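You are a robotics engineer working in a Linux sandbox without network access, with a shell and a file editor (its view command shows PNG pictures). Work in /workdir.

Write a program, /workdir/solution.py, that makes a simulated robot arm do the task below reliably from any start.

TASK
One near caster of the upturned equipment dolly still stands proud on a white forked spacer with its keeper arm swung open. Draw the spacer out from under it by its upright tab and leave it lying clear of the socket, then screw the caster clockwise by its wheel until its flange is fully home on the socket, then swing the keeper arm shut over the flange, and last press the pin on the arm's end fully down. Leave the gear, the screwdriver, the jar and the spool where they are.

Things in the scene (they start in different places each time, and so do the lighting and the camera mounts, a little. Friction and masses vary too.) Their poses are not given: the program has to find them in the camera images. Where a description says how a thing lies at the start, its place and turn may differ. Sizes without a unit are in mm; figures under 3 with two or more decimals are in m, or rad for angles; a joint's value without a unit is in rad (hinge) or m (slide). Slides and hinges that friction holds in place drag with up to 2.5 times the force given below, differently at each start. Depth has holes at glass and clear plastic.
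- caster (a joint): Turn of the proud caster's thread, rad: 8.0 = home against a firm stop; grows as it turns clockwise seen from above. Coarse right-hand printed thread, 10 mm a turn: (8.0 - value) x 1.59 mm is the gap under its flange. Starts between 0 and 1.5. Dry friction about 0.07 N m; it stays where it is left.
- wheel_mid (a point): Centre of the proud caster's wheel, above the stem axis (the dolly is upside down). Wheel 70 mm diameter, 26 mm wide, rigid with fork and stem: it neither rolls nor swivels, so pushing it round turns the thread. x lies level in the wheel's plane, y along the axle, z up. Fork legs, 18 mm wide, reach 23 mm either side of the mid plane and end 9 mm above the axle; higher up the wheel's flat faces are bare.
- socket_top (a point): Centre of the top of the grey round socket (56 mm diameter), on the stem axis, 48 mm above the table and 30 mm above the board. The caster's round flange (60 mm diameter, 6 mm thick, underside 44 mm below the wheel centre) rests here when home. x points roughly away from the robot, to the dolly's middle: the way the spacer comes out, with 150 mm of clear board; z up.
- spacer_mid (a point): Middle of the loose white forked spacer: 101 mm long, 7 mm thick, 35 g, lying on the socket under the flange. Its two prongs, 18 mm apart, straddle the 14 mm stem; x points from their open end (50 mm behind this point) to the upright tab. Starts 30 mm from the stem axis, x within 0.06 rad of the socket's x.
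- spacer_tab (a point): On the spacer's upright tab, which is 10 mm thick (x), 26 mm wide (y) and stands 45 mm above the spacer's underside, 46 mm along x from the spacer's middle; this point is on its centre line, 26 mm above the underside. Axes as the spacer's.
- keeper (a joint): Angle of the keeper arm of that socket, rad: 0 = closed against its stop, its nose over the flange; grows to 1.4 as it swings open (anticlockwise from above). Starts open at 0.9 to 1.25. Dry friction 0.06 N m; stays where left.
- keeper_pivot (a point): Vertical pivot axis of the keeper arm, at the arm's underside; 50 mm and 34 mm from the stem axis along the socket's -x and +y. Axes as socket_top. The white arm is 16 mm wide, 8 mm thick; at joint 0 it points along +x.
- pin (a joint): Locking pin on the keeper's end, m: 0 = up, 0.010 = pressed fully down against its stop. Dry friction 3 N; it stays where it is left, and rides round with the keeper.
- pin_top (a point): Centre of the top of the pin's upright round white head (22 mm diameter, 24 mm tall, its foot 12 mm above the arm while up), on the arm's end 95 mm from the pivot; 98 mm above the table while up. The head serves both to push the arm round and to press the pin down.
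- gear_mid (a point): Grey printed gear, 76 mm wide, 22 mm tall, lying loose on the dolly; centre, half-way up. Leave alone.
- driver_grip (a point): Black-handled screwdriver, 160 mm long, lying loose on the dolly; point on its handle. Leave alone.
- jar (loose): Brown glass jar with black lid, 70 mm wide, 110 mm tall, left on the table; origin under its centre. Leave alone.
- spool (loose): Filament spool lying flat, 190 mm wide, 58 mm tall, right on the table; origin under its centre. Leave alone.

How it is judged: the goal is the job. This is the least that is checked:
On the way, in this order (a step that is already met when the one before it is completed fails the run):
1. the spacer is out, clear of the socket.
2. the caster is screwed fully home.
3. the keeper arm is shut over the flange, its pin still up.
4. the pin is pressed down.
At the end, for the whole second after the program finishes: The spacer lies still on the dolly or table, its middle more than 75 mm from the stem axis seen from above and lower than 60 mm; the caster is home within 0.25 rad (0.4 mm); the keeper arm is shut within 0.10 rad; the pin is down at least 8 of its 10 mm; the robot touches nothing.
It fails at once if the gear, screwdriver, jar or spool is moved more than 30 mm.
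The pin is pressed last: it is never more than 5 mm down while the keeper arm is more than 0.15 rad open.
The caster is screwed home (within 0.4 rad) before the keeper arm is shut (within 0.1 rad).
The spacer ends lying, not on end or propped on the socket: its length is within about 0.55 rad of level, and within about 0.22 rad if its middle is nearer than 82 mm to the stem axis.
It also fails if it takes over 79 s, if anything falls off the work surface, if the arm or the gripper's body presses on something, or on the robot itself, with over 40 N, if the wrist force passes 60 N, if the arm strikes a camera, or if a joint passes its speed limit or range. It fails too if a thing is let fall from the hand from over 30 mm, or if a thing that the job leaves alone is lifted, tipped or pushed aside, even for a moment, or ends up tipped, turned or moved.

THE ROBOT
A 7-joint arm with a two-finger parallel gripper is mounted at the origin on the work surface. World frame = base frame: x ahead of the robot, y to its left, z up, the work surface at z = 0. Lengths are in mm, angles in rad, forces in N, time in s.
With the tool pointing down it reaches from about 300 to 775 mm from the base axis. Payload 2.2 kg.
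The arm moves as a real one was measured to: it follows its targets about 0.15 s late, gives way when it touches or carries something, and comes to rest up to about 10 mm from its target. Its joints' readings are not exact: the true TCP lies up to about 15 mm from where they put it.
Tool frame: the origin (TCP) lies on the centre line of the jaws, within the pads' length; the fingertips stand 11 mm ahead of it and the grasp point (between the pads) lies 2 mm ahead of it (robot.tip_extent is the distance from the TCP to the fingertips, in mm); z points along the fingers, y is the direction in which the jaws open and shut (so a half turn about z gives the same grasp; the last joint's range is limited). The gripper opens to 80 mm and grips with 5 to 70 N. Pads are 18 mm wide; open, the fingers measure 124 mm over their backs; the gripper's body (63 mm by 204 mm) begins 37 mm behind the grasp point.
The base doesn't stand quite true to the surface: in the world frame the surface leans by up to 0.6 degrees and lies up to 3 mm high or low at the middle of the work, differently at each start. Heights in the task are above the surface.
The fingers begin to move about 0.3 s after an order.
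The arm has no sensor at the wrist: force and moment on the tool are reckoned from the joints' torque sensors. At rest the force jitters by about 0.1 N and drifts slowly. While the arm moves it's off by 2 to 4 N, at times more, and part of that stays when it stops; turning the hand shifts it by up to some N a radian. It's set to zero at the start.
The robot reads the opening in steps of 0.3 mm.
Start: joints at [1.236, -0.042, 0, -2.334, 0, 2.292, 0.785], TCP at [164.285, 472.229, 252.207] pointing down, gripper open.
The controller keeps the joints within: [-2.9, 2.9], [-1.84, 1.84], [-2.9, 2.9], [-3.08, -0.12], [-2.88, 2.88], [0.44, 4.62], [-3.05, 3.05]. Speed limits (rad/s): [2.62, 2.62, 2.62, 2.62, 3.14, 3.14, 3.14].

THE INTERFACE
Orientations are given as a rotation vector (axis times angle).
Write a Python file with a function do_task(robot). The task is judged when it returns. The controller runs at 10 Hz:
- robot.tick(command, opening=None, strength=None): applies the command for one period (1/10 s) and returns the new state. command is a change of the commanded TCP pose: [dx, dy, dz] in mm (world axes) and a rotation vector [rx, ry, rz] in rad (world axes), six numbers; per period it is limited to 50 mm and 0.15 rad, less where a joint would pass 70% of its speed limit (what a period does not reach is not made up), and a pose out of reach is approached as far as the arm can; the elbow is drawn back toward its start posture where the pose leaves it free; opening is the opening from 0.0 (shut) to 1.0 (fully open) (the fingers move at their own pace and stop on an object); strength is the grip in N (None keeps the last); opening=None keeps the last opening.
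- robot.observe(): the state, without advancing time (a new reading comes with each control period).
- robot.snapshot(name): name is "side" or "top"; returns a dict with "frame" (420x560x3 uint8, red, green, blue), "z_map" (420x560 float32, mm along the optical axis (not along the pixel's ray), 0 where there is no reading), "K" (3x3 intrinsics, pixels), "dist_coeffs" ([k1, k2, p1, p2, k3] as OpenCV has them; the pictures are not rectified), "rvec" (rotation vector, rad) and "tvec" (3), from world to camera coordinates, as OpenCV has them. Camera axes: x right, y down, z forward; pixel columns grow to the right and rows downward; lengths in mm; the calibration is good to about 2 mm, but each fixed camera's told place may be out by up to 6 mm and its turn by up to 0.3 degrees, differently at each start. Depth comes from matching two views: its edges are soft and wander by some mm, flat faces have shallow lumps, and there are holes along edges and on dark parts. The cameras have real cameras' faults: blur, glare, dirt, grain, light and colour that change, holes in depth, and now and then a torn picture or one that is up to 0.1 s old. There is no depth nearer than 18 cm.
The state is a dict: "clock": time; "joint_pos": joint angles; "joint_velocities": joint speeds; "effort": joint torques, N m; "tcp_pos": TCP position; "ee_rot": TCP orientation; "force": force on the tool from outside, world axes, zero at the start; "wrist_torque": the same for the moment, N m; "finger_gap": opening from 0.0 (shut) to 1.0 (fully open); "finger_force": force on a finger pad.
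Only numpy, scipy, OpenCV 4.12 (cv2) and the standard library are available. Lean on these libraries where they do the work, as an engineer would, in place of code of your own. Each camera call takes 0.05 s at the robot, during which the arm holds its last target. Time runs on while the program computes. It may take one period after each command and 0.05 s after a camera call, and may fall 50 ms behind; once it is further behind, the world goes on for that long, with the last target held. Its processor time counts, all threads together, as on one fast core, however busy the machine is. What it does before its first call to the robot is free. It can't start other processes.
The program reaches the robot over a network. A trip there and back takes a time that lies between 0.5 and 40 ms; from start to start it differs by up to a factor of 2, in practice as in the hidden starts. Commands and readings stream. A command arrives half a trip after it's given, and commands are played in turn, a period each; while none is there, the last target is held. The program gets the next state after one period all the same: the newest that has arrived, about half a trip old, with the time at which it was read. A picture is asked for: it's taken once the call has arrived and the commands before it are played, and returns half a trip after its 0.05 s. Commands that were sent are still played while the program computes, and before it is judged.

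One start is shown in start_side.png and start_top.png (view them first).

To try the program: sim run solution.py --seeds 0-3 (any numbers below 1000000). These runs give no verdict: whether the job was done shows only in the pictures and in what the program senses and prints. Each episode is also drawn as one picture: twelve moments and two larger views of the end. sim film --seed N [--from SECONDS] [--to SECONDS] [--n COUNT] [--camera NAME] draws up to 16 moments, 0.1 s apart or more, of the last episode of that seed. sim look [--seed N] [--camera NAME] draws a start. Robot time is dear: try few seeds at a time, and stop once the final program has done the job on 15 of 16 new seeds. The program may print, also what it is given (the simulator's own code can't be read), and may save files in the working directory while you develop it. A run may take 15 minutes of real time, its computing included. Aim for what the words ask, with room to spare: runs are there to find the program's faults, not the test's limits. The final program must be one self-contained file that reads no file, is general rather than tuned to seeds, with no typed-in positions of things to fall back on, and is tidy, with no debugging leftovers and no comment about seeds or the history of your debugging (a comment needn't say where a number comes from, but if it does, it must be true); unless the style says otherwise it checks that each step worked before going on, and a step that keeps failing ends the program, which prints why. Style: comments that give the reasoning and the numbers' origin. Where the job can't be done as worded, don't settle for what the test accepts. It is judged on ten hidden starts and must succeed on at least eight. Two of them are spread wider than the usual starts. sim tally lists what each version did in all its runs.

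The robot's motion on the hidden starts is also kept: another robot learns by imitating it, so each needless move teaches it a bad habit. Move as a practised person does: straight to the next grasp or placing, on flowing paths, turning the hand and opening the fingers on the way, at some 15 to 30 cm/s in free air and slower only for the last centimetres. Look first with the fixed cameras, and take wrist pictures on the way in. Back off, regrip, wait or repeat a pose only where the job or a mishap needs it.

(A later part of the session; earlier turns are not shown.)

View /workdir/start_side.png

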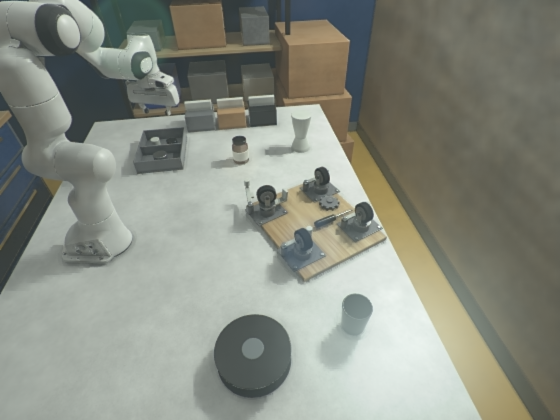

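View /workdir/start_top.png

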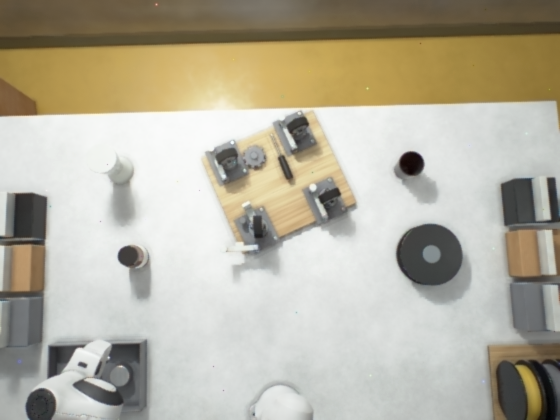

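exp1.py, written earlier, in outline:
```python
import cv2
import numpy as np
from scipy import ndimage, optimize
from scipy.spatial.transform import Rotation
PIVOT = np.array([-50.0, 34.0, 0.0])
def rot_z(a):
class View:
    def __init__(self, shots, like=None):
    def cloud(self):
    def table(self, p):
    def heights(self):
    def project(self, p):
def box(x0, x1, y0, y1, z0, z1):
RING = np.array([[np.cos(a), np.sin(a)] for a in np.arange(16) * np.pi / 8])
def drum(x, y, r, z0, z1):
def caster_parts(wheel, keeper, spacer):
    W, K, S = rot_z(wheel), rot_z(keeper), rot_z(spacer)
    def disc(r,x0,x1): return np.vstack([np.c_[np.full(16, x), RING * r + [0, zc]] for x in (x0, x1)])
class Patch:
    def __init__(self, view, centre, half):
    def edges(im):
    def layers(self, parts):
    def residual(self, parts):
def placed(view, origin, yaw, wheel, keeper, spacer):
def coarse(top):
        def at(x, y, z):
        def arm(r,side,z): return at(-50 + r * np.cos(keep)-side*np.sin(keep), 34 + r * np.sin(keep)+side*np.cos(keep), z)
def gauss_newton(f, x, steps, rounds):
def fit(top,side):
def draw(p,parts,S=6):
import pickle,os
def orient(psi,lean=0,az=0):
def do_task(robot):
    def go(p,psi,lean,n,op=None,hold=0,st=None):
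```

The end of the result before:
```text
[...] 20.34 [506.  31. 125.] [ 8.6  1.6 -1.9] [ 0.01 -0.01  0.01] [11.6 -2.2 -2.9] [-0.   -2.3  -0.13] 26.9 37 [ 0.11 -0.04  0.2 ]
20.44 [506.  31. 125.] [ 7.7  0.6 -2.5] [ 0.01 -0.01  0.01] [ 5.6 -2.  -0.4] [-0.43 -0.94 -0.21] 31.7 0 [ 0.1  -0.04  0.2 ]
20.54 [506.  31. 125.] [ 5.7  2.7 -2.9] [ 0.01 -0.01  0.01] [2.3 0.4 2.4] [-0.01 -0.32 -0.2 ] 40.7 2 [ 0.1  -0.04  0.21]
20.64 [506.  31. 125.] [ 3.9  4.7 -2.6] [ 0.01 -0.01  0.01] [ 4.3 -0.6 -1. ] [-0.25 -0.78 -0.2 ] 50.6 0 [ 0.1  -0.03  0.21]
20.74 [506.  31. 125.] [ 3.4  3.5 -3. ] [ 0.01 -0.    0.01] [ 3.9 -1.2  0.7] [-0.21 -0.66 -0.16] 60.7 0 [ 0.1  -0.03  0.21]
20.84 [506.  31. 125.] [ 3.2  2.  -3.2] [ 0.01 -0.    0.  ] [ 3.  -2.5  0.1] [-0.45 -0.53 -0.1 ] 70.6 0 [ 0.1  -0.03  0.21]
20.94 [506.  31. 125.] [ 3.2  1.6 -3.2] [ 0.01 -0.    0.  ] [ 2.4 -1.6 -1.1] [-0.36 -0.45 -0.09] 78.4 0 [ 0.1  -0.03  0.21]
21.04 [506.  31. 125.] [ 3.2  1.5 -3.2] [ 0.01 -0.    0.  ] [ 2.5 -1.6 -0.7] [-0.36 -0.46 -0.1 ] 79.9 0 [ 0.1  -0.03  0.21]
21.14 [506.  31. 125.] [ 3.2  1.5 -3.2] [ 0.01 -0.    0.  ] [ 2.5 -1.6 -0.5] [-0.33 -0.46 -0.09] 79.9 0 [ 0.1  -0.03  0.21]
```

View /workdir/pics/film_14_4.png

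```bash
cd /workdir; python3 - <<'E'
import pickle,numpy as np
from exp1 import *
rows=[]
for k,hs in((0,(0,1)),(1,(1,2))):
  d=pickle.load(open(f'data/e{k}.pkl','rb'))
  for i in hs:
    h=d['hov'][i];s=h['state'];Rt=Rotation.from_rotvec(s['ee_rot']).as_matrix()
    row=[]
    for n in('top','side'):
        V=View(h[n]);u,v=V.project(s['tcp_pos']+[0,0,50]).astype(int);r=60;S=4
        im=V.rgb[v-r:v+r,u-r:u+r,::-1];im=((im/im.max())**.8*255).astype('u1')
        zc=(V.R@s['tcp_pos']+V.tvec)[2]
        cm=cv2.applyColorMap(np.clip((zc-V.z+80)*255/330,0,255).astype('u1'),cv2.COLORMAP_TURBO);cm[V.z==0]=0
        for I in(im,cm[v-r:v+r,u-r:u+r]):
            I=cv2.resize(I,None,fx=S,fy=S,interpolation=cv2.INTER_CUBIC)
            g=s['finger_gap']*40
            for b in(box(-31.5,31.5,-102,102,-100,-35),box(-9,9,g,g+10,-35,11),box(-9,9,-g-10,-g,-35,11)):
                uv=((V.project(b@Rt.T+s['tcp_pos'])-[u-r,v-r]+.5)*S-.5).astype(np.float32)
                cv2.polylines(I,[np.rint(cv2.convexHull(uv)).astype(int)],True,(0,0,255),1)
            row.append(I)
    rows.append(np.hstack(row))
cv2.imwrite('pics/a.png',np.vstack(rows))
E
```

View /workdir/pics/a.png

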